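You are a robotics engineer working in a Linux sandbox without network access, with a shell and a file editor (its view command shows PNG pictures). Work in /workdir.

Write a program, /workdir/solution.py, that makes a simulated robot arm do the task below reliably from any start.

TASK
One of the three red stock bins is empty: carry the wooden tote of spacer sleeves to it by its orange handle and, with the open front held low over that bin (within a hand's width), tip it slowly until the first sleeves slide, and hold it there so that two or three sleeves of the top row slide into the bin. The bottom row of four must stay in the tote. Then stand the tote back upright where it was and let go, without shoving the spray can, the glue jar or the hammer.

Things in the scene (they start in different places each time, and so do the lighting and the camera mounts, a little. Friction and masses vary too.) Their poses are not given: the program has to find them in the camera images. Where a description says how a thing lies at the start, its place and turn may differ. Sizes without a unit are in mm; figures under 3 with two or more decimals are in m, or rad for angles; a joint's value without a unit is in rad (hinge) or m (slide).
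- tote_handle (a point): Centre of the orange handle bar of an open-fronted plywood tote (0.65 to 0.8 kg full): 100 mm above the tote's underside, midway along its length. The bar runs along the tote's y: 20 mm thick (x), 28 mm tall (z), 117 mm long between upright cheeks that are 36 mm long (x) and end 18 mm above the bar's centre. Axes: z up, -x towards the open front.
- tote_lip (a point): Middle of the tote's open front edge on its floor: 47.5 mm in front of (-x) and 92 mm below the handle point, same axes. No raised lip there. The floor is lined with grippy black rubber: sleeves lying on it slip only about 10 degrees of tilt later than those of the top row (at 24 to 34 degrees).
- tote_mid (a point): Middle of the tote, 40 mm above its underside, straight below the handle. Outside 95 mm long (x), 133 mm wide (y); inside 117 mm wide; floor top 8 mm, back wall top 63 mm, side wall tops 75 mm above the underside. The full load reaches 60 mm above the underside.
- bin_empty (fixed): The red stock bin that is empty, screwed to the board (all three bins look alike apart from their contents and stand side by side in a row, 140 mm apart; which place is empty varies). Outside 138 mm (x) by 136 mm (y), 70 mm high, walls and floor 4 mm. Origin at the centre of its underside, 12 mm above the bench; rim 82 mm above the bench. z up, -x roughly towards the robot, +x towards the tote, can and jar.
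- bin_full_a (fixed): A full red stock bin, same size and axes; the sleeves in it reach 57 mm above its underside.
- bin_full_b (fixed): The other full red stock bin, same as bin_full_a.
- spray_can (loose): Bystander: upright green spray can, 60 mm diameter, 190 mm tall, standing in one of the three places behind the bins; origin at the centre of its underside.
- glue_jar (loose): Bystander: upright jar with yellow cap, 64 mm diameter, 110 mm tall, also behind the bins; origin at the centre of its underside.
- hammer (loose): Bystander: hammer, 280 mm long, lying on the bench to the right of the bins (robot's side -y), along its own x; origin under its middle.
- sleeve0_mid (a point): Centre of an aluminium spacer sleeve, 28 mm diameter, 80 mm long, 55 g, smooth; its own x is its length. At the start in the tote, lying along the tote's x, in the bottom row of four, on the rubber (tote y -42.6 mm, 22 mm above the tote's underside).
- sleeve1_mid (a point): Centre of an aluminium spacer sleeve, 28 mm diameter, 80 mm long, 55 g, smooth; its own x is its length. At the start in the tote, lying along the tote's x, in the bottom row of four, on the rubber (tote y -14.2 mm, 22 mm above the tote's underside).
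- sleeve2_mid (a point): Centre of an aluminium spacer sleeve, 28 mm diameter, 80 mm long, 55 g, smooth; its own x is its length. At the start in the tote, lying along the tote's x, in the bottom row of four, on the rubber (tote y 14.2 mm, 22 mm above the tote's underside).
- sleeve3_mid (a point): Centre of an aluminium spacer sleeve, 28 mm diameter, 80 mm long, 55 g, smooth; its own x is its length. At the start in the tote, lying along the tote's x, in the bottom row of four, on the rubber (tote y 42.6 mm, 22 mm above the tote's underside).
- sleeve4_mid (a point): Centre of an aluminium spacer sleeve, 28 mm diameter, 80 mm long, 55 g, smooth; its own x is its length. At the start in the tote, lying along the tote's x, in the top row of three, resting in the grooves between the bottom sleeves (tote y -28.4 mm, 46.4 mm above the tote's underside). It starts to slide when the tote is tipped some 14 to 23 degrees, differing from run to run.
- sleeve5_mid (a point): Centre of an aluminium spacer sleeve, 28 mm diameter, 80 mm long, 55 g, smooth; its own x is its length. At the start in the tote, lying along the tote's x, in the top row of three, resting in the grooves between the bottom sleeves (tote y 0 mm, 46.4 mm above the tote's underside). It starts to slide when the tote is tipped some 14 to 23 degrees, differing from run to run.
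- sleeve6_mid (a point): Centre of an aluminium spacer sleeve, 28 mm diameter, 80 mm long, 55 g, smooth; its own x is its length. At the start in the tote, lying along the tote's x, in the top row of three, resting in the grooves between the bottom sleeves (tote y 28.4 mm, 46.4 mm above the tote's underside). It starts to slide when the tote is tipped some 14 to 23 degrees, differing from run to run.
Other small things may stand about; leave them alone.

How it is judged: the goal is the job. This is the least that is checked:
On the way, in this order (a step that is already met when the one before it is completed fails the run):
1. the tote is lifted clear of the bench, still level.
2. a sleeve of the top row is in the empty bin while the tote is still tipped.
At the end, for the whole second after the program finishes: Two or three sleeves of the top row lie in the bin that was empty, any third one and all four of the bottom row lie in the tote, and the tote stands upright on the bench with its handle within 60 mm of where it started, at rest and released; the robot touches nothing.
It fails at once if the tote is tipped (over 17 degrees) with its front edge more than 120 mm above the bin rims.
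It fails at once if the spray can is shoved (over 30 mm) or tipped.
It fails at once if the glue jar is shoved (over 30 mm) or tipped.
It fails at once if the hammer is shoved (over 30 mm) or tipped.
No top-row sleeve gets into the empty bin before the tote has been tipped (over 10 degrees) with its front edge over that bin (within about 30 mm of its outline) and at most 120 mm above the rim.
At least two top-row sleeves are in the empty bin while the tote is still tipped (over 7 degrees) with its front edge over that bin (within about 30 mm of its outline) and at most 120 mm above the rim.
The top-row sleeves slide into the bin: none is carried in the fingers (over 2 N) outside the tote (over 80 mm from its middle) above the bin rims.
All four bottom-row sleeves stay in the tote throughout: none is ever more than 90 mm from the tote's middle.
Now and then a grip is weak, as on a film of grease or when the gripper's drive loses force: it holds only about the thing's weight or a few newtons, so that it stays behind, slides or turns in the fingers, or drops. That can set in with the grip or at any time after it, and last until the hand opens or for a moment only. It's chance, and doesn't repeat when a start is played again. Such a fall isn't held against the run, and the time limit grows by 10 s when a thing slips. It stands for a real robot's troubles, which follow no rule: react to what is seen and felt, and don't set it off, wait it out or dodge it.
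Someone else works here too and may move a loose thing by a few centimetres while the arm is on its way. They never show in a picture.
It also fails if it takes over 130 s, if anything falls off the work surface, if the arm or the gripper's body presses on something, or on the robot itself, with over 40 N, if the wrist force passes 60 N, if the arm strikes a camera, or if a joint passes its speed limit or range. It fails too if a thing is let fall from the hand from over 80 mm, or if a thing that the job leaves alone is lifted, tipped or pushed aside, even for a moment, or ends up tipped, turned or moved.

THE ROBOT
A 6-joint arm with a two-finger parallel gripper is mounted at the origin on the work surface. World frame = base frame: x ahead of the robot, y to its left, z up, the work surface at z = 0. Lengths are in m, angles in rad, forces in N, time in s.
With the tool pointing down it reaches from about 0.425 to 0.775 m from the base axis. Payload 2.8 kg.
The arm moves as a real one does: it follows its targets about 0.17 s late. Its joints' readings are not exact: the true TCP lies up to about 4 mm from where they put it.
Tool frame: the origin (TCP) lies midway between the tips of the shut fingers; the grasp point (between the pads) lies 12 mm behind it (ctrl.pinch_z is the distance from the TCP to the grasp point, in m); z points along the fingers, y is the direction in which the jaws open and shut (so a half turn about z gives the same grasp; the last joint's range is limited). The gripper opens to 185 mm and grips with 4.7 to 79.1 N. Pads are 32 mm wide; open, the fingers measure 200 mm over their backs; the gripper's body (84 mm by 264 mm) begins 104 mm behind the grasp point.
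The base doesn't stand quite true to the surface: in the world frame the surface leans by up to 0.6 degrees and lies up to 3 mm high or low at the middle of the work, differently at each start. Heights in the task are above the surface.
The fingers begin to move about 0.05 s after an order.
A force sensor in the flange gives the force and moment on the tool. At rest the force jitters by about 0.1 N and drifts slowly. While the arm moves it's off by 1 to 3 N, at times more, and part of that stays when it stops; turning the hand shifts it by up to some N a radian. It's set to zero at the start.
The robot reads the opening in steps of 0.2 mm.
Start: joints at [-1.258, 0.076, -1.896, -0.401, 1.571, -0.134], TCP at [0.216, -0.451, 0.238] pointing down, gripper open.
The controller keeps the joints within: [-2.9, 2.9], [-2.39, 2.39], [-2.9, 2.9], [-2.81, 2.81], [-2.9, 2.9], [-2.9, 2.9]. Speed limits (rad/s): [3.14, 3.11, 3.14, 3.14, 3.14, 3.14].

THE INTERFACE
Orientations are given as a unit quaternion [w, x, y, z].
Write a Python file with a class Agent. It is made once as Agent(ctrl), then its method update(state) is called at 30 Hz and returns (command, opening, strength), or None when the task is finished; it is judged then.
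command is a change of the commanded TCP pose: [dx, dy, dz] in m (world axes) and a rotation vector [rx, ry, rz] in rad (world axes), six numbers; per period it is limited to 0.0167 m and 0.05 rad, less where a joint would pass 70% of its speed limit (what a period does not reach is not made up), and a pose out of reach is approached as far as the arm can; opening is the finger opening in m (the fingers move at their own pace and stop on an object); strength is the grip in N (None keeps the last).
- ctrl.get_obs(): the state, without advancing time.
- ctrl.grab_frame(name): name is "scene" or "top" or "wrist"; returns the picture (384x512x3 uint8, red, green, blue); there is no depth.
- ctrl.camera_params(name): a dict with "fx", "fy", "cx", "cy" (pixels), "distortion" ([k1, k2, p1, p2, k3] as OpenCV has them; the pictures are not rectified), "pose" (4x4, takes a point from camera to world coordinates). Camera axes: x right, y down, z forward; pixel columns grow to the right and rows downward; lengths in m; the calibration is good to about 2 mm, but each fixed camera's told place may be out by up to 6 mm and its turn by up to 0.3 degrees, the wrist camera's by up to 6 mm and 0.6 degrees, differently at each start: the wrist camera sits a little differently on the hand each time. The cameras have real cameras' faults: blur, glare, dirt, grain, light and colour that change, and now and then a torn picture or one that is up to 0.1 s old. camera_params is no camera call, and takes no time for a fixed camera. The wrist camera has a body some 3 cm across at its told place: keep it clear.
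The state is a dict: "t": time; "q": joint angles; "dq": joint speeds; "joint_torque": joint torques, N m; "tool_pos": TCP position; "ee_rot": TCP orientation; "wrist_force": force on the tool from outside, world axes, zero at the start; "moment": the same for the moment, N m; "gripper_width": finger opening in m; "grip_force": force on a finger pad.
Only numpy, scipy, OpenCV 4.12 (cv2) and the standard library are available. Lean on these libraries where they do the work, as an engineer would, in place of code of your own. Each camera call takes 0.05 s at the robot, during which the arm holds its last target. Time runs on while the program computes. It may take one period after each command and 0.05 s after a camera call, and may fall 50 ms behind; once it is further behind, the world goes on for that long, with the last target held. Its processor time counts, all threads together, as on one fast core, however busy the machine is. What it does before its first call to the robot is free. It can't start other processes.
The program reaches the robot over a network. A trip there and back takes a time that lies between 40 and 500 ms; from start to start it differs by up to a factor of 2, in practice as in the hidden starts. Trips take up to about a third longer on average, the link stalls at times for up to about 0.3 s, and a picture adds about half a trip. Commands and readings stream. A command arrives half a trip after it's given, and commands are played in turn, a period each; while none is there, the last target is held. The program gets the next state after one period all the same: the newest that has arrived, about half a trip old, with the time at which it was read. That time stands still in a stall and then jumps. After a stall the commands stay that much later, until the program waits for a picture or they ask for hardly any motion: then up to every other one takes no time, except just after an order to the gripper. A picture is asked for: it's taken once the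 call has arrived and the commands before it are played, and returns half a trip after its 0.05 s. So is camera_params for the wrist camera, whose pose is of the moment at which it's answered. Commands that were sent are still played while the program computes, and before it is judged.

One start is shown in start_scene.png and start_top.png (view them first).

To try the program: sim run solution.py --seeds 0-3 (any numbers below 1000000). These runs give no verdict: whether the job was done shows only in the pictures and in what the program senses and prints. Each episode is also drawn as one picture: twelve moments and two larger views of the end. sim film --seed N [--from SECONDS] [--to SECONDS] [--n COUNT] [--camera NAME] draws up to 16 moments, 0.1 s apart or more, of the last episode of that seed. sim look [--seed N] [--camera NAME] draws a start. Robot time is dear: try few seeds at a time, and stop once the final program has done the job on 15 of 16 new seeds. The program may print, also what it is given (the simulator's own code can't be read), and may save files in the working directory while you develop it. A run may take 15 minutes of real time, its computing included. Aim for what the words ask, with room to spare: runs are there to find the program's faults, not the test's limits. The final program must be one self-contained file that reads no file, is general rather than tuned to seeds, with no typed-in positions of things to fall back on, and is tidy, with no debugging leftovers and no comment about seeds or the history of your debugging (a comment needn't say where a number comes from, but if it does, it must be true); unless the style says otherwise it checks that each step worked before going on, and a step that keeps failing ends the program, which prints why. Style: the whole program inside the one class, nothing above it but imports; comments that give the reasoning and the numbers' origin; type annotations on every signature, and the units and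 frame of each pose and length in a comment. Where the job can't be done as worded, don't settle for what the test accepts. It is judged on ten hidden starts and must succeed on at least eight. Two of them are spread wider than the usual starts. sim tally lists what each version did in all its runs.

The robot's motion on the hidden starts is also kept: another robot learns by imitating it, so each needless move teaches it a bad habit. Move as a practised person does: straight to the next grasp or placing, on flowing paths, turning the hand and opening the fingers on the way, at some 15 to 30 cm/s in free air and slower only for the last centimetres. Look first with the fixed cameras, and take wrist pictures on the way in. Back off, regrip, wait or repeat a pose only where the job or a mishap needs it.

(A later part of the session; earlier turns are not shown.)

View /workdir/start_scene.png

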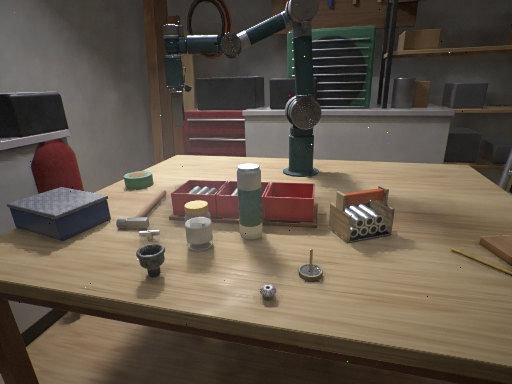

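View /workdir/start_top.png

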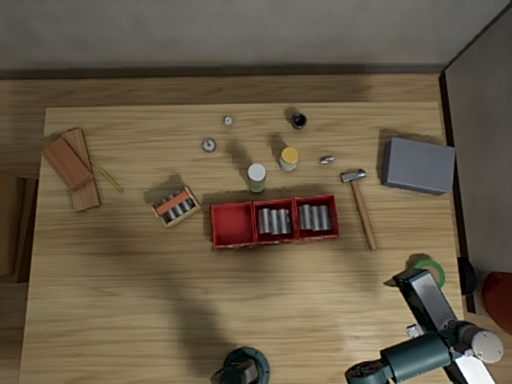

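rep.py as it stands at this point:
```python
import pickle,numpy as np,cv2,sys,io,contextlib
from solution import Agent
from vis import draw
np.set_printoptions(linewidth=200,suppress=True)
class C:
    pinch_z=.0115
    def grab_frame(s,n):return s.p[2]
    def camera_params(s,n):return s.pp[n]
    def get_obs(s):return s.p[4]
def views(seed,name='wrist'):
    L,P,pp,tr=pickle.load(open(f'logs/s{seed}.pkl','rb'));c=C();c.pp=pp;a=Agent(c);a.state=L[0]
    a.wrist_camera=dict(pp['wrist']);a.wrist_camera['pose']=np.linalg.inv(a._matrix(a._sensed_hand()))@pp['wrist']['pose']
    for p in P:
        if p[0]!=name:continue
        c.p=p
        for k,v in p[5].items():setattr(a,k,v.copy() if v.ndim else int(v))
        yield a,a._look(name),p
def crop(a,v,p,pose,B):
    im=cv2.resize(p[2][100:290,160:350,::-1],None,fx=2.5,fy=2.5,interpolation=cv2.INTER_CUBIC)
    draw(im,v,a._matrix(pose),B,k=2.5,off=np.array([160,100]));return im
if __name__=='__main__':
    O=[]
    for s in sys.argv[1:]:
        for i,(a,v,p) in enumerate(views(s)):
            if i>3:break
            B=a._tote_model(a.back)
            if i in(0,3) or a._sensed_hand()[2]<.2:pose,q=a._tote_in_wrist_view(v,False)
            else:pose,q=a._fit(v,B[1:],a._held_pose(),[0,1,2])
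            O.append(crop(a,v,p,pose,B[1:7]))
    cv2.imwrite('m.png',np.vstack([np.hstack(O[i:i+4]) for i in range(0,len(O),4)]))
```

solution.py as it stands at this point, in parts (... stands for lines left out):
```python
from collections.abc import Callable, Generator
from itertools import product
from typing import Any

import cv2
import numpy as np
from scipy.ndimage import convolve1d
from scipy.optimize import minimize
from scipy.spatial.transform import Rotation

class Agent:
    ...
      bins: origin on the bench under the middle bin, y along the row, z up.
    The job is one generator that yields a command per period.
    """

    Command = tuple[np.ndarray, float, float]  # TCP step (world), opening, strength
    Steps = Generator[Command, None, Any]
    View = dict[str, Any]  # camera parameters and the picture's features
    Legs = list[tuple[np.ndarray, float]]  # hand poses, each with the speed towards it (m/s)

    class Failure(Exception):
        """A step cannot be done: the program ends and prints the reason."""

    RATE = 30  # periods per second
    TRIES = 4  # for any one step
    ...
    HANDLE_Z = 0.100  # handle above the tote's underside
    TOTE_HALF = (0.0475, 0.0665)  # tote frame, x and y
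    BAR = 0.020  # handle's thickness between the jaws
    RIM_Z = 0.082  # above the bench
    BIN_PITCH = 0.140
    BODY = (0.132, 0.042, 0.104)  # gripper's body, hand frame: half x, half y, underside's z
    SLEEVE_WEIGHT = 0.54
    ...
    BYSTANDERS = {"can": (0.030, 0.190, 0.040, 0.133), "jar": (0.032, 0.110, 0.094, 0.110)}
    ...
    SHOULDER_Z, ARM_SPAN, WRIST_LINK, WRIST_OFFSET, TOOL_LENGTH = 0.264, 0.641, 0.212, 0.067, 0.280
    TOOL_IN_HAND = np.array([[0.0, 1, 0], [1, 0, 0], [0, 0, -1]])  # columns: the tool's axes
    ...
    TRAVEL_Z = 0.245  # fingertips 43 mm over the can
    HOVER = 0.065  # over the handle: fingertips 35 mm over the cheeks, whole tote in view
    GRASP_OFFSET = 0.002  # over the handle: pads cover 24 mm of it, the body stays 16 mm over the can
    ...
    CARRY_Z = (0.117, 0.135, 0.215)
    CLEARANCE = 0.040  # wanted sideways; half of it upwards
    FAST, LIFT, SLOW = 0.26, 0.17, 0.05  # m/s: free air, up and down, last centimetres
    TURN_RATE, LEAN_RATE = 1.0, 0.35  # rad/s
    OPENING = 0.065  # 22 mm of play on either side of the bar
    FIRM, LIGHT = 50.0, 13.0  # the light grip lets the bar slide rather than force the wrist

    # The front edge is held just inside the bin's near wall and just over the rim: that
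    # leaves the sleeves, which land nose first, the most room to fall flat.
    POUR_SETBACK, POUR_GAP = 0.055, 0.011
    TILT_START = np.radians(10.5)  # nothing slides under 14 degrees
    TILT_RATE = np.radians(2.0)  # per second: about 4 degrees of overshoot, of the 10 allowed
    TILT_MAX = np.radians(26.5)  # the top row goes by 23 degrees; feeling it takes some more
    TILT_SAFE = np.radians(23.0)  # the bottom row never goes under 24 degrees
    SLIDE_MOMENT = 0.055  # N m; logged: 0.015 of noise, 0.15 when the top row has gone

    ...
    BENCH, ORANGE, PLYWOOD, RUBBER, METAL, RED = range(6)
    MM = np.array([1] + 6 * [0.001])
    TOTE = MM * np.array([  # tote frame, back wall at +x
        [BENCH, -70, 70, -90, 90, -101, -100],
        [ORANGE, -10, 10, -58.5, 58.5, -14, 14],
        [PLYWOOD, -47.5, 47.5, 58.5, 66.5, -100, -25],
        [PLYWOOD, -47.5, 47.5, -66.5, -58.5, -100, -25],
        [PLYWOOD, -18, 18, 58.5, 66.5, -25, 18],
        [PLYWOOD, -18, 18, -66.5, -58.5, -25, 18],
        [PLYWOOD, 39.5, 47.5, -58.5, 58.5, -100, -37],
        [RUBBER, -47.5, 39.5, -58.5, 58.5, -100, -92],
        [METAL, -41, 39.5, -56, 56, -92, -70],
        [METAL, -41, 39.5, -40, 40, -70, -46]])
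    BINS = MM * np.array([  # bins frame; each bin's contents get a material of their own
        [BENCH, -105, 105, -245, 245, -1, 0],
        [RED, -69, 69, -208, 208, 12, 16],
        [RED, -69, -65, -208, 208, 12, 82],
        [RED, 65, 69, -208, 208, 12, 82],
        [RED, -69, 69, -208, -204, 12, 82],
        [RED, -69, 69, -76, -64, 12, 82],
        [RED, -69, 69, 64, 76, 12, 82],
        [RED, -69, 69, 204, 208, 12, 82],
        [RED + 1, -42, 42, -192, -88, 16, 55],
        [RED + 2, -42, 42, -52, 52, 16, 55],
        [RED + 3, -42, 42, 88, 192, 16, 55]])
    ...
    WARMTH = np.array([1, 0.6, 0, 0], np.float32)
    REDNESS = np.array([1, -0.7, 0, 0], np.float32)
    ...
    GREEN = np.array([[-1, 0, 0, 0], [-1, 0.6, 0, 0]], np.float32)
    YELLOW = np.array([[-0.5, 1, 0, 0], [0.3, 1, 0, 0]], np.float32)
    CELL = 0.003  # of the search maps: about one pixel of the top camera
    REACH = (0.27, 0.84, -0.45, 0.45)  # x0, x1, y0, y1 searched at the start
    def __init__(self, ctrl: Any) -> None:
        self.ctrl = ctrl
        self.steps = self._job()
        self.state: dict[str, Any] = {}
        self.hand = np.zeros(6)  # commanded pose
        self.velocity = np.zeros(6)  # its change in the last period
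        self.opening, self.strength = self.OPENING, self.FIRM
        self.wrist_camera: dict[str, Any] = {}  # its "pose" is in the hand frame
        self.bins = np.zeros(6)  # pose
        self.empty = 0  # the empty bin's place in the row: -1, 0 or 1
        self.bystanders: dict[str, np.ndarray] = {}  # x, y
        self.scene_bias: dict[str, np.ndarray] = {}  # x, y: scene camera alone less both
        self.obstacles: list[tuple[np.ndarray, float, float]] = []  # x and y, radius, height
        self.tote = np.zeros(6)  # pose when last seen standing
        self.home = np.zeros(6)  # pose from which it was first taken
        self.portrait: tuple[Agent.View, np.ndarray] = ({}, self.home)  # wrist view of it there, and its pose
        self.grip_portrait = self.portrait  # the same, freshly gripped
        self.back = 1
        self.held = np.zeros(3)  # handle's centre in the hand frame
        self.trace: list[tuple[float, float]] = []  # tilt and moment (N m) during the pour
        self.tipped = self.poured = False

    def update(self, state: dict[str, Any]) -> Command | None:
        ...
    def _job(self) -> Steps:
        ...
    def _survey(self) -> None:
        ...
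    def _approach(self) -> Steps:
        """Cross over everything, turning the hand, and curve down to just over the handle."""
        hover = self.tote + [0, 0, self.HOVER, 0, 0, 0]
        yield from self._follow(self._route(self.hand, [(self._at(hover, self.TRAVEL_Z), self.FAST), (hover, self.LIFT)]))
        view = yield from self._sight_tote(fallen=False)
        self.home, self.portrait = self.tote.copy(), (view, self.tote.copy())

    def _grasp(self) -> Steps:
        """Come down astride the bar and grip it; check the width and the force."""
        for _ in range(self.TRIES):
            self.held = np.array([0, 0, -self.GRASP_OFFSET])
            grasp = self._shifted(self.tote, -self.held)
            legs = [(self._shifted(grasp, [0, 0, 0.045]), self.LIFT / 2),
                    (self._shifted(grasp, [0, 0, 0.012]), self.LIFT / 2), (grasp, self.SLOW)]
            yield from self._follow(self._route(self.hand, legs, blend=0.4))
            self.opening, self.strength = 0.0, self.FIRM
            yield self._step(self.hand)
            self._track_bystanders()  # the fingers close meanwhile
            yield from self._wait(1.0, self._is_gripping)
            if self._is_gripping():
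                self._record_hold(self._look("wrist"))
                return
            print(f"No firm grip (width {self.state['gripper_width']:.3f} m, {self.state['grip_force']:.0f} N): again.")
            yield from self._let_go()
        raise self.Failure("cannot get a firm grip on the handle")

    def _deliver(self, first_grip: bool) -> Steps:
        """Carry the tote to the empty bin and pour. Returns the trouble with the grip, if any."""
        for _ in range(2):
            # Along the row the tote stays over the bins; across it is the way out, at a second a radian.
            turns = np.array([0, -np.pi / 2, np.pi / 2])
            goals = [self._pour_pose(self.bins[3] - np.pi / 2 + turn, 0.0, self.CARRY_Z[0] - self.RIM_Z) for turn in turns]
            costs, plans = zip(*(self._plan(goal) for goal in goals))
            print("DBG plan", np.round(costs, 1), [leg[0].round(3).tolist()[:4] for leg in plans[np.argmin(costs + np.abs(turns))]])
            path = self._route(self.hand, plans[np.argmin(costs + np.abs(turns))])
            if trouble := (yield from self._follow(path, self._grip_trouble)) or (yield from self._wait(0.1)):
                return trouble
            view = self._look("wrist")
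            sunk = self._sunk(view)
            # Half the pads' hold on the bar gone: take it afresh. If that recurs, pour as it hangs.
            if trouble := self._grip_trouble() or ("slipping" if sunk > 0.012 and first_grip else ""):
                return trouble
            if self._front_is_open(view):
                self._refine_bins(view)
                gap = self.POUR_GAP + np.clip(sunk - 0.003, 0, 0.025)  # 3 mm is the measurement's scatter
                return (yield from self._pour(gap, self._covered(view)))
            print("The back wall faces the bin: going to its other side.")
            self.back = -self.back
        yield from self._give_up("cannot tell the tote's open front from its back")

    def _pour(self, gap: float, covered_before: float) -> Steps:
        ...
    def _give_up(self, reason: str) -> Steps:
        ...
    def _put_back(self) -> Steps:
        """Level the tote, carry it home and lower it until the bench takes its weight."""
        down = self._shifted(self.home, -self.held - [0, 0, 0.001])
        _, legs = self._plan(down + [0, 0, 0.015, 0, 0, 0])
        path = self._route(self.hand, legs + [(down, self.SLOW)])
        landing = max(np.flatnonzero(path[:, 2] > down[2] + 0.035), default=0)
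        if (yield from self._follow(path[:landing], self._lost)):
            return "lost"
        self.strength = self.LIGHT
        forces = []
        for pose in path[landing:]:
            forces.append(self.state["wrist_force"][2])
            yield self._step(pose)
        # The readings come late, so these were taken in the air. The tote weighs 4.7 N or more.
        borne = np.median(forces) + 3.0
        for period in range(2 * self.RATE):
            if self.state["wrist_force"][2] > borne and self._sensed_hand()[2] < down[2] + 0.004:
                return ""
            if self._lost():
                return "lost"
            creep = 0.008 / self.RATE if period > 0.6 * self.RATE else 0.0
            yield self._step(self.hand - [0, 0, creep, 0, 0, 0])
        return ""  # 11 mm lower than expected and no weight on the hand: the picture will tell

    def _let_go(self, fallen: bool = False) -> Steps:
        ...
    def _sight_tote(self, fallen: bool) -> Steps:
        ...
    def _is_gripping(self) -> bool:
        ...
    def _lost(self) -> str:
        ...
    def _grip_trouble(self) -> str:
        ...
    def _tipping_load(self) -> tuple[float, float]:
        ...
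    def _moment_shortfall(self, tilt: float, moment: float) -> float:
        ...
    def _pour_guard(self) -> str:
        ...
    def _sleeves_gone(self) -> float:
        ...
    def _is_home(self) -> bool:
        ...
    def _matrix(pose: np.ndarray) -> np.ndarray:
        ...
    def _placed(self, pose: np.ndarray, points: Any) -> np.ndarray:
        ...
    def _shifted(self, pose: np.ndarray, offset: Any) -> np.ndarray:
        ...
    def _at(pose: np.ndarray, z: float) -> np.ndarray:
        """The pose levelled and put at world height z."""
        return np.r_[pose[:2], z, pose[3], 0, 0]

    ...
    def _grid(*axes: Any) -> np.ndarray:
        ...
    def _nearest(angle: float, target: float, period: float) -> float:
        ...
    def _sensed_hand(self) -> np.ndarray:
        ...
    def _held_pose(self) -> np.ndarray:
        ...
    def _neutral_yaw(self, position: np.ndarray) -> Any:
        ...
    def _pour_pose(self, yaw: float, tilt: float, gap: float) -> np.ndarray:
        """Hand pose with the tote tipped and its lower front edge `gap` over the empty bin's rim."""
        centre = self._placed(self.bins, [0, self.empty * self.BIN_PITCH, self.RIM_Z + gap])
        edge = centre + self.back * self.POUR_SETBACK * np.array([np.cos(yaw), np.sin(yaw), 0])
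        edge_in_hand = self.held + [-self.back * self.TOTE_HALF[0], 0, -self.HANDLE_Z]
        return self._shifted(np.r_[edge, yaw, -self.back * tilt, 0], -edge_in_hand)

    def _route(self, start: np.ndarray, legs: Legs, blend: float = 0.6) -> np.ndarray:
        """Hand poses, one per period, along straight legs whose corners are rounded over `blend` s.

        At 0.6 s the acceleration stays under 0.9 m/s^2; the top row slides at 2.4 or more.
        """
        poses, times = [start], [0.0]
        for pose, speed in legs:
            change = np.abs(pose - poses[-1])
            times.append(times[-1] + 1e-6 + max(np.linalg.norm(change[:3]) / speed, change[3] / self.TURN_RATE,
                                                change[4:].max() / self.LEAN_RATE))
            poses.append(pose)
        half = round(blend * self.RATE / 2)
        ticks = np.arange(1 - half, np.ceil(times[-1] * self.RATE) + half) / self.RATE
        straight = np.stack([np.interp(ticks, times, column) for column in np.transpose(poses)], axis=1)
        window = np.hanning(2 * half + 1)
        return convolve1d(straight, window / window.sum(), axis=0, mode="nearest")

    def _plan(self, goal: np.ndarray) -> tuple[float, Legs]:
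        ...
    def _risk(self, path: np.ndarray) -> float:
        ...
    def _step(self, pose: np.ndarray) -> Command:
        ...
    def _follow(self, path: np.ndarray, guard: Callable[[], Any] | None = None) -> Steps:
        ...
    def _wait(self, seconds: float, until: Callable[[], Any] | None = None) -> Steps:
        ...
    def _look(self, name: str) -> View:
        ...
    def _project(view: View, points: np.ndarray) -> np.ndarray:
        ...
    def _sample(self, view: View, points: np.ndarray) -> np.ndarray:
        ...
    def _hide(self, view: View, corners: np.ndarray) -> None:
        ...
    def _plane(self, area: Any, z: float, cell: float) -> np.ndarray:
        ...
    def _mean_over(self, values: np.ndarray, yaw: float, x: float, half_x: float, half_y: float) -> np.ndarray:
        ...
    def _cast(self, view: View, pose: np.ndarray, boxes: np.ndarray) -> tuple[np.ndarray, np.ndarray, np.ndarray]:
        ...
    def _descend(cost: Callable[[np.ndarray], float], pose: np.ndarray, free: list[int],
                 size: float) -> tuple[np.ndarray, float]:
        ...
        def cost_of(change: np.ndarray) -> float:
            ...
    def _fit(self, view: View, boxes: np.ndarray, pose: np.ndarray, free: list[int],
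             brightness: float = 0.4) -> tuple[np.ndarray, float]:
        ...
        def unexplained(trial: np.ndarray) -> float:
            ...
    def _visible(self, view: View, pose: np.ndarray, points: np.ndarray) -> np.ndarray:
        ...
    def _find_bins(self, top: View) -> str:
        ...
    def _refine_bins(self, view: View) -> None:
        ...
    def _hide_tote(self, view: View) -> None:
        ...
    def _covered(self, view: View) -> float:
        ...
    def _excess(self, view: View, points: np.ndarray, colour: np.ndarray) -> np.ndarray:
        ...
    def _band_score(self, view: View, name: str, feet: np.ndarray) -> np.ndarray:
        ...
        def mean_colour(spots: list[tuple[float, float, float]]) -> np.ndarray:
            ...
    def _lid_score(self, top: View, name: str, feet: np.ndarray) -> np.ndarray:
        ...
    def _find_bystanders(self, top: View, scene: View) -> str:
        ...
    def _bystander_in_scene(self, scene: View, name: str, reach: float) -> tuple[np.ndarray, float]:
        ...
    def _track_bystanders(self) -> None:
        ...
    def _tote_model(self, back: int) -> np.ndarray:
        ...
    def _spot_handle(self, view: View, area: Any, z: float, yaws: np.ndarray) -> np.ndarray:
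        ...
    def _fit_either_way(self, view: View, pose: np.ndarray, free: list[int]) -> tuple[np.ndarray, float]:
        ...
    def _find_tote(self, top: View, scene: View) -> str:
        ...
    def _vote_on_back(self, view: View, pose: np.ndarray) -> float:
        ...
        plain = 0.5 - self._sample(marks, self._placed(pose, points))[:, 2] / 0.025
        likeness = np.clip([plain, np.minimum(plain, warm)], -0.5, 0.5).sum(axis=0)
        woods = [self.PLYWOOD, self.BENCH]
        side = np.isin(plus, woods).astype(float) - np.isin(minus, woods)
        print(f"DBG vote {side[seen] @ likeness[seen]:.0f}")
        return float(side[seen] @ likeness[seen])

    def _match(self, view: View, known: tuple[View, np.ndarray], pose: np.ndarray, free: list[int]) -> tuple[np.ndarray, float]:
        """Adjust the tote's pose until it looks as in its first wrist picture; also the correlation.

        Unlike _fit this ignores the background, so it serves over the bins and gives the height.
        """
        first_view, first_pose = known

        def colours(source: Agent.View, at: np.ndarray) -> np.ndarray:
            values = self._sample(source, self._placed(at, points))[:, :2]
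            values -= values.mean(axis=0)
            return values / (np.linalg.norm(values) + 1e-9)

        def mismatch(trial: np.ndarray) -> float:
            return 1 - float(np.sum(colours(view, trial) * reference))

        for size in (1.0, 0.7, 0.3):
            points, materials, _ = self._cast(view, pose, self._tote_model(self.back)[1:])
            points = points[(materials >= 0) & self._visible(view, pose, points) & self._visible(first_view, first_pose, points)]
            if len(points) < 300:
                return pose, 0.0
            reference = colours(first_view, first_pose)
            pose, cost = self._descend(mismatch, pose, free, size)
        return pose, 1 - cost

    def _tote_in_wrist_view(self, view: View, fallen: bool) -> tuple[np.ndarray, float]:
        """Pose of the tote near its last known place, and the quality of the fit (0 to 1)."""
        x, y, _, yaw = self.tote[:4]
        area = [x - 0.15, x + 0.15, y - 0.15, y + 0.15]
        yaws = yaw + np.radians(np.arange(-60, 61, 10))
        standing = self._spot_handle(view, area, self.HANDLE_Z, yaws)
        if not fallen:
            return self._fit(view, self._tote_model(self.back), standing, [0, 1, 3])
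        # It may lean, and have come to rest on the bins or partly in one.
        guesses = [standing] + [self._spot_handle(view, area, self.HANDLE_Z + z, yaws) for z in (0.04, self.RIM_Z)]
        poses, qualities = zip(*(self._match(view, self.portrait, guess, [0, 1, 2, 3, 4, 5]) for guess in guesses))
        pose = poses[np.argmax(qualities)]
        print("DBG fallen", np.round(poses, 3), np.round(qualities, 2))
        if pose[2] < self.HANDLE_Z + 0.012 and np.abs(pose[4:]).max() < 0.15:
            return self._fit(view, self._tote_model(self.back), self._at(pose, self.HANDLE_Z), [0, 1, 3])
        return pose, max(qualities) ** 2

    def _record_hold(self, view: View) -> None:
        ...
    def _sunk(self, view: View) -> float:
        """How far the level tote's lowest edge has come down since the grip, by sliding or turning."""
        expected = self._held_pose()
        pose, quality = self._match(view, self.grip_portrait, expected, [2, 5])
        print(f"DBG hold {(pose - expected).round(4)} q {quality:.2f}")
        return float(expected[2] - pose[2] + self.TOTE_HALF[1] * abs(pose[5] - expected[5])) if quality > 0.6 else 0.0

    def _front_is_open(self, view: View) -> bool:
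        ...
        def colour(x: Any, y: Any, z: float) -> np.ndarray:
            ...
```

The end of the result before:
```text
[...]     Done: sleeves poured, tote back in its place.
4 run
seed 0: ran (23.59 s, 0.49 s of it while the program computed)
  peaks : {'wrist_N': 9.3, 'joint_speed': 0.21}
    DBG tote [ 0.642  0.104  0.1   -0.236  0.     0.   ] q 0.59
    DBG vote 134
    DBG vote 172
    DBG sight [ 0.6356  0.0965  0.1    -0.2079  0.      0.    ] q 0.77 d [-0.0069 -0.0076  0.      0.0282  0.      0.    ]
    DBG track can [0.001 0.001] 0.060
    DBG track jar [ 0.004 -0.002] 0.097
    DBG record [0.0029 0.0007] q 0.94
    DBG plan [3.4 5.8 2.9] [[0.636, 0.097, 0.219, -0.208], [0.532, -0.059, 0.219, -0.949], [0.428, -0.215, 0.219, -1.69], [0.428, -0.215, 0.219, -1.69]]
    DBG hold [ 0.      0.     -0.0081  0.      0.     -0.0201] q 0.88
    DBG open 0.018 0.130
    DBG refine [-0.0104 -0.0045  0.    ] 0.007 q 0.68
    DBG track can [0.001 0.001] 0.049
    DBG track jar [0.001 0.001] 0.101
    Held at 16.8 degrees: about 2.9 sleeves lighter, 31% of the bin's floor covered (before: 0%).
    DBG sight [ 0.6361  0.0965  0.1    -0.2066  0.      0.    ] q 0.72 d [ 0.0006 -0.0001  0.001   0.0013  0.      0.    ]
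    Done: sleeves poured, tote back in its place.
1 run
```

```bash
cd /workdir; cat > t2.py <<'E'
from rep import *
O=[]
for s in sys.argv[1:]:
    V=[(v,p) for a,v,p in views(s)];a=next(views(s))[0]
    (v1,p1),(v2,p2)=V[1:3];a.held=p2[5]['held'].copy();a.back=int(p2[5]['back'])
    a.state=p1[4];P1=a._held_pose();a.state=p2[4];P2=a._held_pose()
    pts,m,_=a._cast(v2,P2,a._tote_model(a.back)[1:]);ok=(m>=0)&a._visible(v1,P1,pts)&a._visible(v2,P2,pts)
    out=[]
    for inner,w,hp in((0,0,0),(1,0,0),(1,.5,0),(1,1,1),(1,3,1)):
        p=pts[ok&((inner==0)|((pts[:,0]*a.back>-.033)&(pts[:,0]*a.back<.044)&(pts[:,1]<.064)&(pts[:,1]>-.03)))]
        def prep(v):
            f=v['features'].copy()
            if hp:f[...,2]-=cv2.GaussianBlur(f[...,2],(0,0),2.5)
            return dict(v,features=f)
        u1,u2=prep(v1),prep(v2)
        def col(v,P):
            c=a._sample(v,a._placed(P,p))[:,:3]*[1,1,w];c-=c.mean(0);return c/np.linalg.norm(c)
        r=col(u1,P1);o=''
        for free,z0 in(([2],0),([2,5],0),([2,5],.018)):
            P=P2+[0,0,z0,0,0,0]
            for size in(1,.7,.3):P,c=a._descend(lambda t:1-(col(u2,t)*r).sum(),P,free,size)
            o+='%5.1f/%4.1f'%((P-P2)[2]*1e3,np.degrees((P-P2)[5]))
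        out.append(o+' %.2f'%(1-c))
    print(s,' | '.join(out))
    O.append(np.hstack([cv2.resize(p[2][100:290,120:390,::-1],None,fx=1.4,fy=1.4,interpolation=cv2.INTER_CUBIC) for v,p in V[:5]]))
cv2.imwrite('m.png',np.vstack(O))
E
OMP_NUM_THREADS=1 python3 t2.py 0 6 7 8 9
```

View /workdir/m.png

```text
0  -6.3/ 0.0 -8.1/-1.2 -8.1/-1.1 0.88 |  -5.6/ 0.0 -5.7/ 1.1 -5.8/ 1.1 0.89 |  -5.6/ 0.0 -5.8/ 0.7 -5.9/ 0.7 0.88 |  -4.5/ 0.0 -4.5/ 0.7 -4.2/ 0.9 0.89 |  -0.8/ 0.0 -0.6/ 0.4 -0.9/ 0.4 0.87
6  -1.1/ 0.0 -2.0/-1.4 -2.3/-1.4 0.92 |   0.8/ 0.0  0.7/ 0.0  0.9/ 0.1 0.95 |   0.8/ 0.0  1.0/-0.3  0.9/-0.3 0.94 |   0.8/ 0.0  0.7/ 0.0  0.7/ 0.0 0.95 |   0.8/ 0.0  0.7/-0.4  0.4/-0.4 0.94
7  -2.7/ 0.0 -3.2/-0.5 -3.3/-0.5 0.94 |  -1.4/ 0.0 -1.9/ 0.8 -2.0/ 0.9 0.94 |  -1.7/ 0.0 -2.0/ 1.0 -1.7/ 1.0 0.93 |  -0.9/ 0.0 -1.1/ 0.9 -1.1/ 0.8 0.94 |  -0.1/ 0.0 -0.2/ 0.9 -0.3/ 0.8 0.92
8  -5.1/ 0.0 -4.7/-2.0 -4.6/-1.9 0.97 |   0.6/ 0.0  0.2/ 0.5  0.1/ 0.5 0.99 |   0.1/ 0.0 -0.4/ 0.6 -0.3/ 0.5 0.99 |   0.0/ 0.0 -0.2/ 0.6 -0.3/ 0.7 0.99 |  -0.9/ 0.0 -0.7/ 0.7 -0.7/ 0.7 0.99
9  -3.6/ 0.0 -3.2/-0.6 -3.3/-0.5 0.95 |  -1.9/ 0.0 -1.6/-0.3 -1.7/-0.3 0.97 |  -1.9/ 0.0 -1.6/-0.3 -1.6/-0.3 0.97 |  -1.5/ 0.0 -1.3/-0.2 -1.5/-0.2 0.97 |  -0.6/ 0.0 -0.7/-0.0 -0.7/-0.0 0.97
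```

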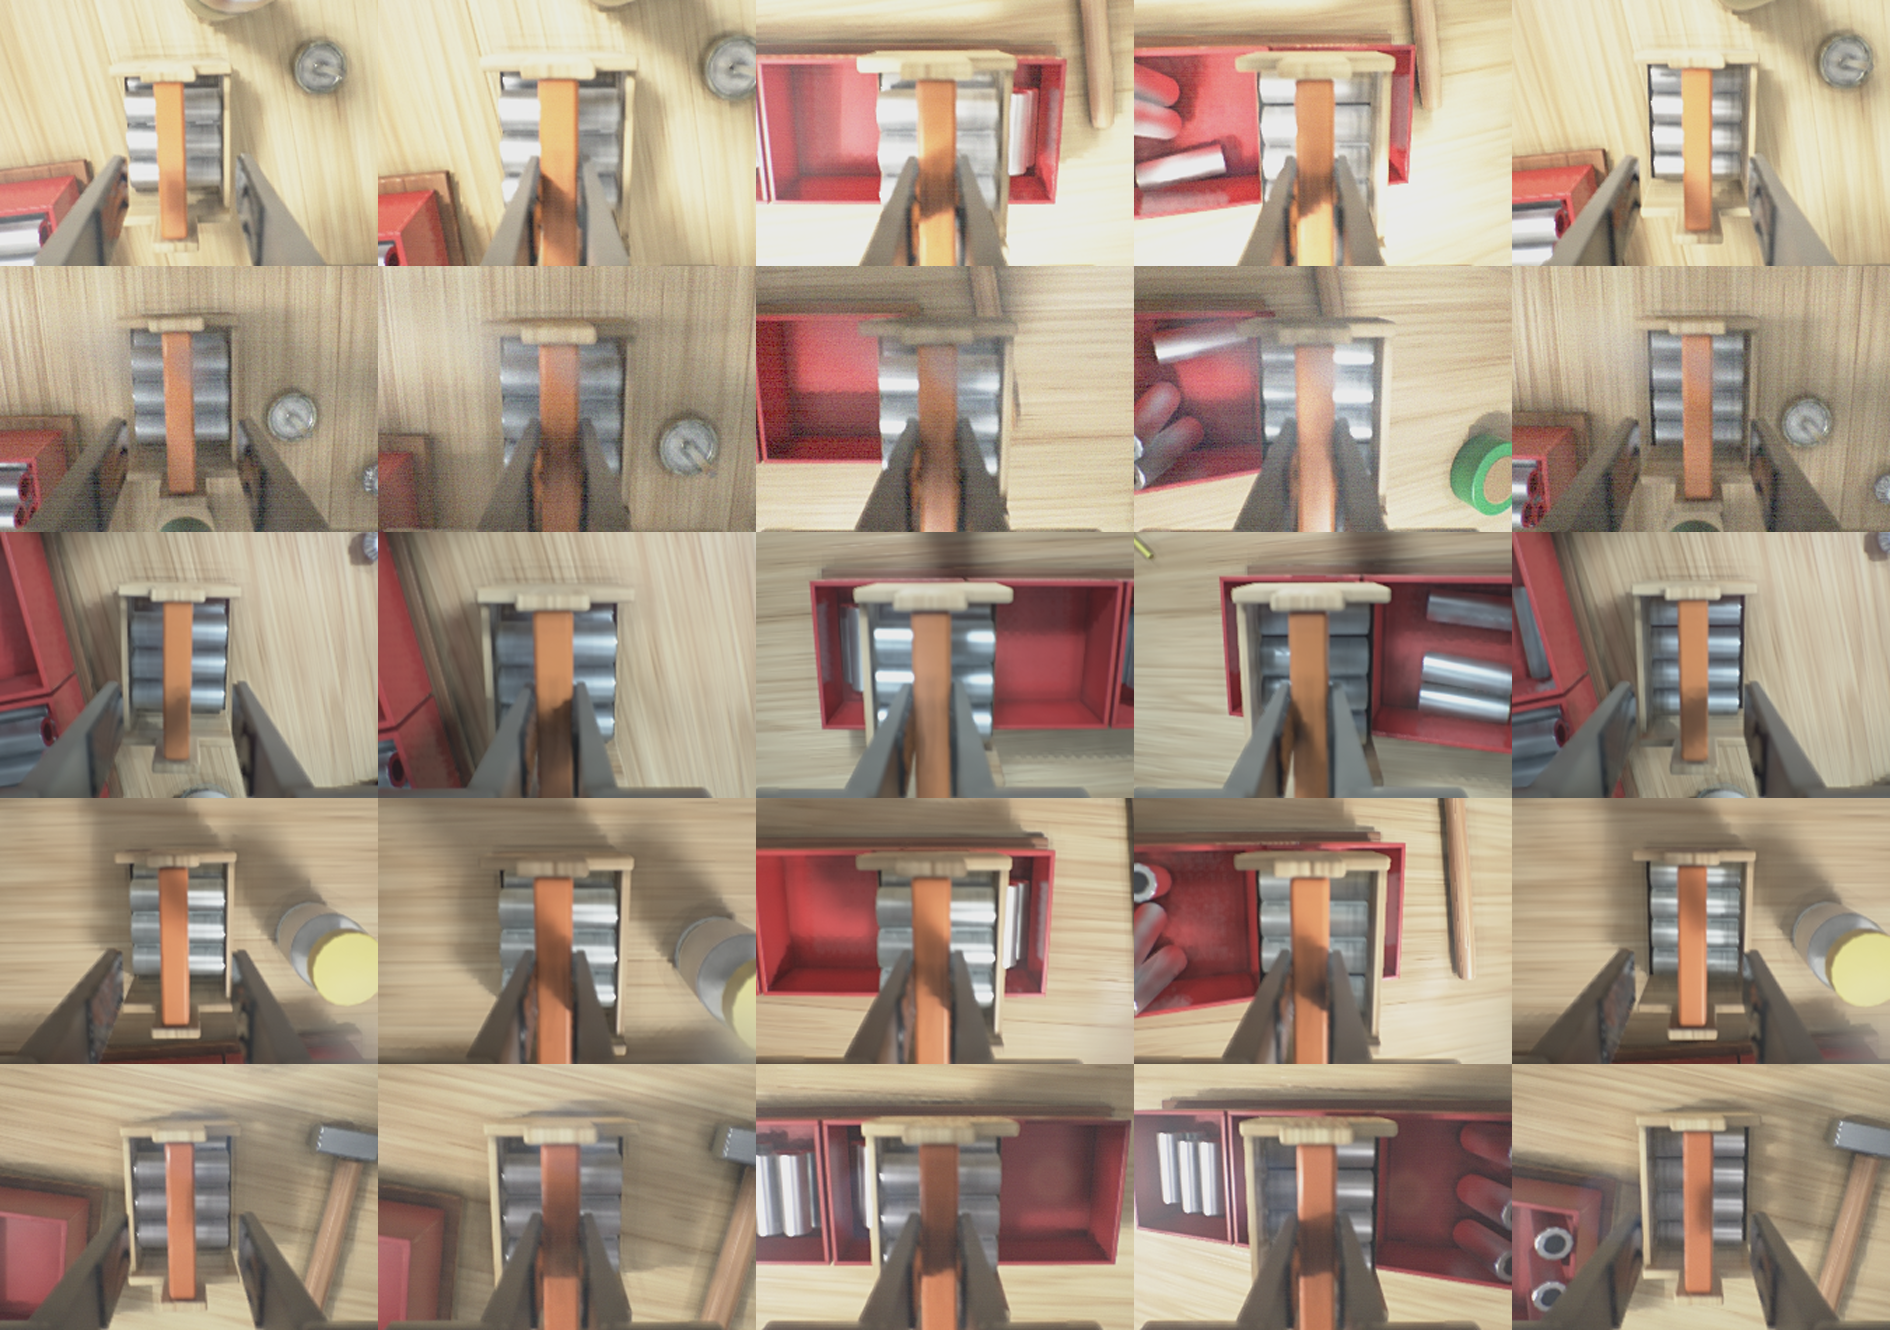

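```bash
cd /workdir; python3 - <<'E'
exec(open('ed.py').read())
cut("    def _match(self","    def _tote_in_wrist_view",'''    def _match(self, view: View, portrait: Portrait, pose: np.ndarray, free: list[int],
               detail: float = 0.0) -> tuple[np.ndarray, float]:
        """Adjust the tote's pose until it looks as in an earlier wrist picture; also the correlation.

        Unlike _fit this ignores the background, so it serves over the bins and gives the height.
        detail: weight of fine marks such as the grooves between sleeves, beside the colours.
        """
        def prepared(source: Agent.View) -> Agent.View:
            features = source["features"].copy()
            features[..., 2] = detail * (features[..., 2] - cv2.GaussianBlur(features[..., 2], (0, 0), 2.5))
            return dict(source, features=features)

        def looks(source: Agent.View, at: np.ndarray) -> np.ndarray:
            values = self._sample(source, self._placed(at, points))[:, :3]
            values -= values.mean(axis=0)
            return values / (np.linalg.norm(values) + 1e-9)

        def mismatch(trial: np.ndarray) -> float:
            return 1 - float(np.sum(looks(view, trial) * reference))

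        view, earlier, earlier_pose = prepared(view), prepared(portrait[0]), portrait[1]
        for size in (1.0, 0.7, 0.3):
            points, materials, _ = self._cast(view, pose, self._tote_model(self.back))
            # Stay inside the outline, where no background shows between the sleeves' ends.
            x, y = self.back * points[:, 0], np.abs(points[:, 1])
            inside = (materials > self.BENCH) & (x > -0.033) & (x < 0.044) & (y < 0.064)
            points = points[inside & self._visible(view, pose, points) & self._visible(earlier, earlier_pose, points)]
            if len(points) < 300:
                return pose, 0.0
            reference = looks(earlier, earlier_pose)
            pose, cost = self._descend(mismatch, pose, free, size)
        return pose, 1 - cost

''')
rep("expected, [2, 5])","expected, [2, 5], detail=3.0)")
rep("    Legs = list[","    Portrait = tuple[View, np.ndarray]  # a wrist view and the tote's pose in it\n    Legs = list[")
rep("self.portrait: tuple[Agent.View, np.ndarray] = ({}, self.home)  # wrist view of it there, and its pose","self.portrait: Agent.Portrait = ({}, self.home)  # from over its first place")
rep("# the same, freshly gripped","# freshly gripped")
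rep("0.055, 0.011","0.060, 0.008")
rep("np.clip(sunk - 0.003, 0, 0.025)  # 3 mm is the measurement's scatter","np.clip(sunk - 0.002, 0, 0.025)  # 2 mm is the measurement's scatter")
cut("            turns = np.array([0,","            if trouble := (yield",'''            goals = [(self._pour_pose(self.bins[3] - np.pi / 2 + turn, 0.0, self.CARRY_Z[0] - self.RIM_Z), abs(turn))
                     for turn in (0.0, -np.pi / 2, np.pi / 2)]
            path = self._route(self.hand, self._plan(goals))
''')
rep("_, legs = self._plan(down + [0, 0, 0.015, 0, 0, 0])","legs = self._plan([(down + [0, 0, 0.015, 0, 0, 0], 0.0)])")
cut("    def _route(","    def _risk",'''    def _durations(self, legs: Legs) -> np.ndarray:
        """Seconds that each leg takes, starting from the commanded pose."""
        poses, speeds = zip(*legs)
        change = np.abs(np.diff([self.hand, *poses], axis=0))
        return 1e-6 + np.max([np.linalg.norm(change[:, :3], axis=1) / speeds, change[:, 3] / self.TURN_RATE,
                              change[:, 4:].max(axis=1) / self.LEAN_RATE], axis=0)

    def _route(self, legs: Legs, blend: float = 0.6) -> np.ndarray:
        """Hand poses, one per period, along straight legs whose corners are rounded over `blend` s.

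        At 0.6 s the sideways acceleration stays near 1 m/s^2; the top row slides at 2.4 or more.
        """
        times = np.r_[0, np.cumsum(self._durations(legs))]
        poses = np.array([self.hand] + [pose for pose, _ in legs])
        half = round(blend * self.RATE / 2)
        ticks = np.arange(1 - half, np.ceil(times[-1] * self.RATE) + half) / self.RATE
        straight = np.stack([np.interp(ticks, times, column) for column in poses.T], axis=1)
        window = np.hanning(2 * half + 1)
        return convolve1d(straight, window / window.sum(), axis=0, mode="nearest")

    def _plan(self, goals: list[tuple[np.ndarray, float]]) -> Legs:
        """The cheapest way to carry the tote to one of some hand poses, each with a surcharge (s).

        Candidates go up, across at a carrying height, straight or bowed, turning early, evenly
        or late, and down. Height costs extra: a tote that slips should not have far to fall.
        """
        bows = [(0.5, 0.0)] + list(product((0.25, 0.5, 0.75), (0.04, -0.04, 0.09, -0.09, 0.15, -0.15)))
        candidates = []
        for goal, surcharge in goals:
            chord = goal[:2] - self.hand[:2]
            if np.linalg.norm(chord) < 0.012:
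                return [(goal, self.LIFT)]
            sideways = np.array([-chord[1], chord[0]]) / np.linalg.norm(chord)
            for height, (share, bow) in product(self.CARRY_Z, bows):
                z = height + self.HANDLE_Z - self.held[2]
                for turned in (share, 0, 1) if abs(goal[3] - self.hand[3]) > 0.2 else (share,):
                    via = np.array([*(self.hand[:2] + share * chord + bow * sideways), z,
                                    self.hand[3] + turned * (goal[3] - self.hand[3]), 0, 0])
                    legs = [(self._at(self.hand, max(z, self.hand[2])), self.LIFT), (via, self.FAST),
                            (self._at(goal, z), self.FAST), (goal, self.LIFT)]
                    extras = surcharge + 10 * height + 3 * abs(bow) + 0.1 * abs(turned - share)
                    candidates.append((self._durations(legs).sum() + extras, legs))
        best_cost, best = np.inf, candidates[0][1]
        for cost, legs in sorted(candidates, key=itemgetter(0)):
            if cost >= best_cost:
                break
            risk = self._risk(self._route(legs)[::3])
            if cost + risk < best_cost:
                best_cost, best, dbg = cost + risk, legs, risk
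        print(f"DBG plan {best_cost:.1f} risk {dbg:.1f}", [leg[0].round(3).tolist()[:4] for leg in best[:3]])
        return best

''')
s=s.replace("self._route(self.hand, ","self._route(")
rep("from itertools import product\n","from itertools import product\nfrom operator import itemgetter\n")
rep("return np.r_[pose[:2], z, pose[3], 0, 0]","return np.array([pose[0], pose[1], z, pose[3], 0, 0])")
save()
E
cat > t3.py <<'E'
exec(open('off.py').read().split('O=[]')[0])
for s in range(28):
    d=pickle.load(open(f'd/{s}.pkl','rb'));a=Agent(C(d));a.state=d['st'];a.hand=a._sensed_hand()
    with contextlib.redirect_stdout(io.StringIO()):a._survey()
    a.held=np.array([0,0,-.002]);a.hand=a._shifted(a.tote,-a.held);t=time.process_time();print(s,end=' ')
    g=[(a._pour_pose(a.bins[3]-np.pi/2+u,0,.035),abs(u)) for u in(0,-np.pi/2,np.pi/2)]
    legs=a._plan(g);t=time.process_time()-t;P=a._route(legs)
    tote=a.held+a._grid(np.linspace(-.0475,.0475,12),np.linspace(-.0665,.0665,16),[-.1])
    W=np.array([a._placed(p,tote) for p in P]);o=[]
    for c,r,h in a.obstacles:
        gap=np.maximum(np.linalg.norm(W[...,:2]-c,axis=-1)-r,W[...,2]-h).min(1);o.append('%d->%d'%(gap[0]*1e3,gap.min()*1e3))
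    b=np.abs((W-a.bins[:3])@a._matrix(a.bins)[:3,:2]);gap=np.maximum((b-[.069,.208]).max(-1),W[...,2]-.082).min(1)
    print('     gaps',o,'%d->%d'%(gap[0]*1e3,gap.min()*1e3),'rmin %.3f acc %.2f cpu %.2f'%(np.hypot(*P[:,:2].T).min(),np.linalg.norm(np.diff(P[:,:2],2,axis=0),axis=1).max()*900,t))
E
OMP_NUM_THREADS=1 OPENBLAS_NUM_THREADS=1 python3 t3.py | paste - -
```

```text
0 DBG plan 4.3 risk 0.9 [[0.642, 0.104, 0.219, -0.235], [0.535, -0.059, 0.219, -0.962], [0.427, -0.223, 0.219, -1.69]]	     gaps ['28->28', '161->54'] 50->33 rmin 0.482 acc 0.86 cpu 0.11
1 DBG plan 3.0 risk 0.0 [[0.613, 0.07, 0.219, -2.506], [0.506, 0.172, 0.219, -1.989], [0.398, 0.275, 0.219, -1.472]]	     gaps ['45->45', '148->148'] 49->32 rmin 0.484 acc 0.86 cpu 0.04
2 DBG plan 4.6 risk 0.0 [[0.613, -0.252, 0.219, -2.46], [0.46, 0.028, 0.219, -2.46], [0.483, 0.346, 0.219, -1.67]]	     gaps ['132->45', '352->78'] 76->34 rmin 0.466 acc 0.86 cpu 0.08
3 DBG plan 3.8 risk 0.1 [[0.614, 0.0, 0.237, -1.917], [0.521, -0.158, 0.237, -1.736], [0.427, -0.316, 0.237, -1.555]]	     gaps ['66->66', '51->24'] 44->35 rmin 0.529 acc 0.86 cpu 0.07
4 DBG plan 2.7 risk 0.0 [[0.651, 0.143, 0.219, -1.556], [0.544, 0.141, 0.219, -1.615], [0.438, 0.138, 0.219, -1.674]]	     gaps ['246->243', '43->39'] 70->34 rmin 0.460 acc 0.86 cpu 0.08
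5 DBG plan 2.6 risk 0.0 [[0.617, 0.053, 0.219, -1.784], [0.526, 0.046, 0.219, -1.705], [0.435, 0.038, 0.219, -1.627]]	     gaps ['108->107', '106->106'] 38->28 rmin 0.437 acc 0.86 cpu 0.07
6 DBG plan 4.8 risk 0.1 [[0.676, 0.161, 0.219, -0.032], [0.486, 0.095, 0.219, -0.032], [0.473, -0.331, 0.219, -1.598]]	     gaps ['54->31', '216->117'] 71->34 rmin 0.483 acc 0.98 cpu 0.13
7 DBG plan 3.2 risk 0.0 [[0.671, 0.001, 0.219, -0.248], [0.59, 0.094, 0.219, -0.942], [0.509, 0.188, 0.219, -1.637]]	     gaps ['77->45', '81->81'] 46->32 rmin 0.543 acc 0.59 cpu 0.04
8 DBG plan 2.9 risk 0.0 [[0.667, -0.092, 0.219, -1.594], [0.547, -0.099, 0.219, -1.55], [0.458, -0.179, 0.219, -1.507]]	     gaps ['215->215', '48->43'] 74->34 rmin 0.492 acc 0.86 cpu 0.05
9 DBG plan 2.9 risk 0.0 [[0.579, -0.246, 0.219, -1.376], [0.526, -0.117, 0.219, -1.441], [0.473, 0.013, 0.219, -1.505]]	     gaps ['190->87', '369->151'] 40->28 rmin 0.473 acc 0.87 cpu 0.07
10 DBG plan 3.5 risk 0.0 [[0.654, 0.181, 0.219, -0.02], [0.559, 0.117, 0.219, -0.844], [0.464, 0.053, 0.219, -1.669]]	     gaps ['104->69', '271->219'] 55->34 rmin 0.467 acc 0.46 cpu 0.04
11 DBG plan 2.8 risk 0.0 [[0.614, 0.129, 0.219, -2.614], [0.531, 0.132, 0.219, -2.153], [0.447, 0.135, 0.219, -1.693]]	     gaps ['70->70', '187->187'] 45->33 rmin 0.467 acc 0.60 cpu 0.04
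12 DBG plan 2.9 risk 0.0 [[0.637, -0.07, 0.219, -0.638], [0.547, 0.033, 0.219, -1.144], [0.458, 0.136, 0.219, -1.651]]	     gaps ['147->137', '171->71'] 50->32 rmin 0.478 acc 0.86 cpu 0.07
13 DBG plan 3.4 risk 0.0 [[0.576, 0.285, 0.219, -0.131], [0.538, 0.173, 0.219, -0.881], [0.501, 0.06, 0.219, -1.63]]	     gaps ['194->50', '371->182'] 58->34 rmin 0.505 acc 0.52 cpu 0.06
14 DBG plan 3.6 risk 0.5 [[0.638, 0.103, 0.219, -1.418], [0.522, 0.22, 0.219, -1.45], [0.405, 0.337, 0.219, -1.482]]	     gaps ['212->212', '32->32'] 73->34 rmin 0.527 acc 0.86 cpu 0.04
15 DBG plan 3.1 risk 0.0 [[0.64, -0.114, 0.219, -1.348], [0.564, -0.096, 0.219, -1.431], [0.449, 0.074, 0.219, -1.68]]	     gaps ['223->116', '57->33'] 63->33 rmin 0.455 acc 0.86 cpu 0.10
16 DBG plan 3.0 risk 0.0 [[0.612, 0.001, 0.219, -2.746], [0.518, 0.067, 0.219, -2.177], [0.425, 0.132, 0.219, -1.609]]	     gaps ['61->61', '67->60'] 51->32 rmin 0.445 acc 0.66 cpu 0.07
17 DBG plan 2.7 risk 0.0 [[0.626, 0.126, 0.219, -1.357], [0.526, 0.152, 0.219, -1.485], [0.426, 0.177, 0.219, -1.614]]	     gaps ['203->203', '36->36'] 56->33 rmin 0.461 acc 0.86 cpu 0.06
18 DBG plan 3.5 risk 0.0 [[0.664, -0.149, 0.219, -2.698], [0.53, -0.007, 0.219, -2.187], [0.464, 0.176, 0.219, -1.676]]	     gaps ['213->93', '58->48'] 88->34 rmin 0.497 acc 0.86 cpu 0.06
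19 DBG plan 3.2 risk 0.0 [[0.573, 0.225, 0.219, -0.309], [0.526, 0.126, 0.219, -0.991], [0.479, 0.026, 0.219, -1.673]]	     gaps ['315->204', '104->69'] 34->28 rmin 0.480 acc 0.53 cpu 0.04
20 DBG plan 4.4 risk 0.0 [[0.569, 0.274, 0.219, -2.158], [0.426, 0.009, 0.219, -1.861], [0.46, -0.291, 0.219, -1.564]]	     gaps ['158->64', '353->159'] 49->32 rmin 0.431 acc 0.86 cpu 0.10
21 DBG plan 2.8 risk 0.0 [[0.637, -0.003, 0.219, -0.723], [0.536, -0.041, 0.219, -1.197], [0.435, -0.08, 0.219, -1.67]]	     gaps ['122->122', '121->121'] 47->31 rmin 0.442 acc 0.76 cpu 0.06
22 DBG plan 2.9 risk 0.0 [[0.685, 0.029, 0.219, -0.497], [0.565, -0.013, 0.219, -1.018], [0.444, -0.056, 0.219, -1.539]]	     gaps ['66->66', '120->113'] 100->34 rmin 0.447 acc 0.82 cpu 0.06
23 DBG plan 4.3 risk 0.4 [[0.675, 0.092, 0.237, 0.014], [0.548, -0.059, 0.237, -0.828], [0.421, -0.211, 0.237, -1.669]]	     gaps ['140->71', '33->21'] 99->35 rmin 0.471 acc 0.78 cpu 0.09
24 DBG plan 3.0 risk 0.0 [[0.607, 0.235, 0.219, -1.627], [0.561, 0.094, 0.219, -1.598], [0.514, -0.048, 0.219, -1.568]]	     gaps ['198->38', '307->87'] 57->33 rmin 0.517 acc 0.87 cpu 0.05
25 DBG plan 3.2 risk 0.0 [[0.597, -0.237, 0.219, -2.939], [0.506, -0.134, 0.219, -2.268], [0.416, -0.031, 0.219, -1.597]]	     gaps ['154->114', '313->240'] 55->33 rmin 0.417 acc 0.68 cpu 0.04
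26 DBG plan 4.0 risk 0.0 [[0.64, -0.115, 0.237, -1.52], [0.541, 0.097, 0.237, -1.53], [0.443, 0.308, 0.237, -1.539]]	     gaps ['195->43', '50->23'] 47->35 rmin 0.531 acc 0.86 cpu 0.06
27 DBG plan 2.4 risk 0.0 [[0.581, 0.207, 0.219, -1.751], [0.517, 0.176, 0.219, -1.678], [0.453, 0.145, 0.219, -1.606]]	     gaps ['121->118', '310->297'] 58->34 rmin 0.475 acc 0.86 cpu 0.05
```

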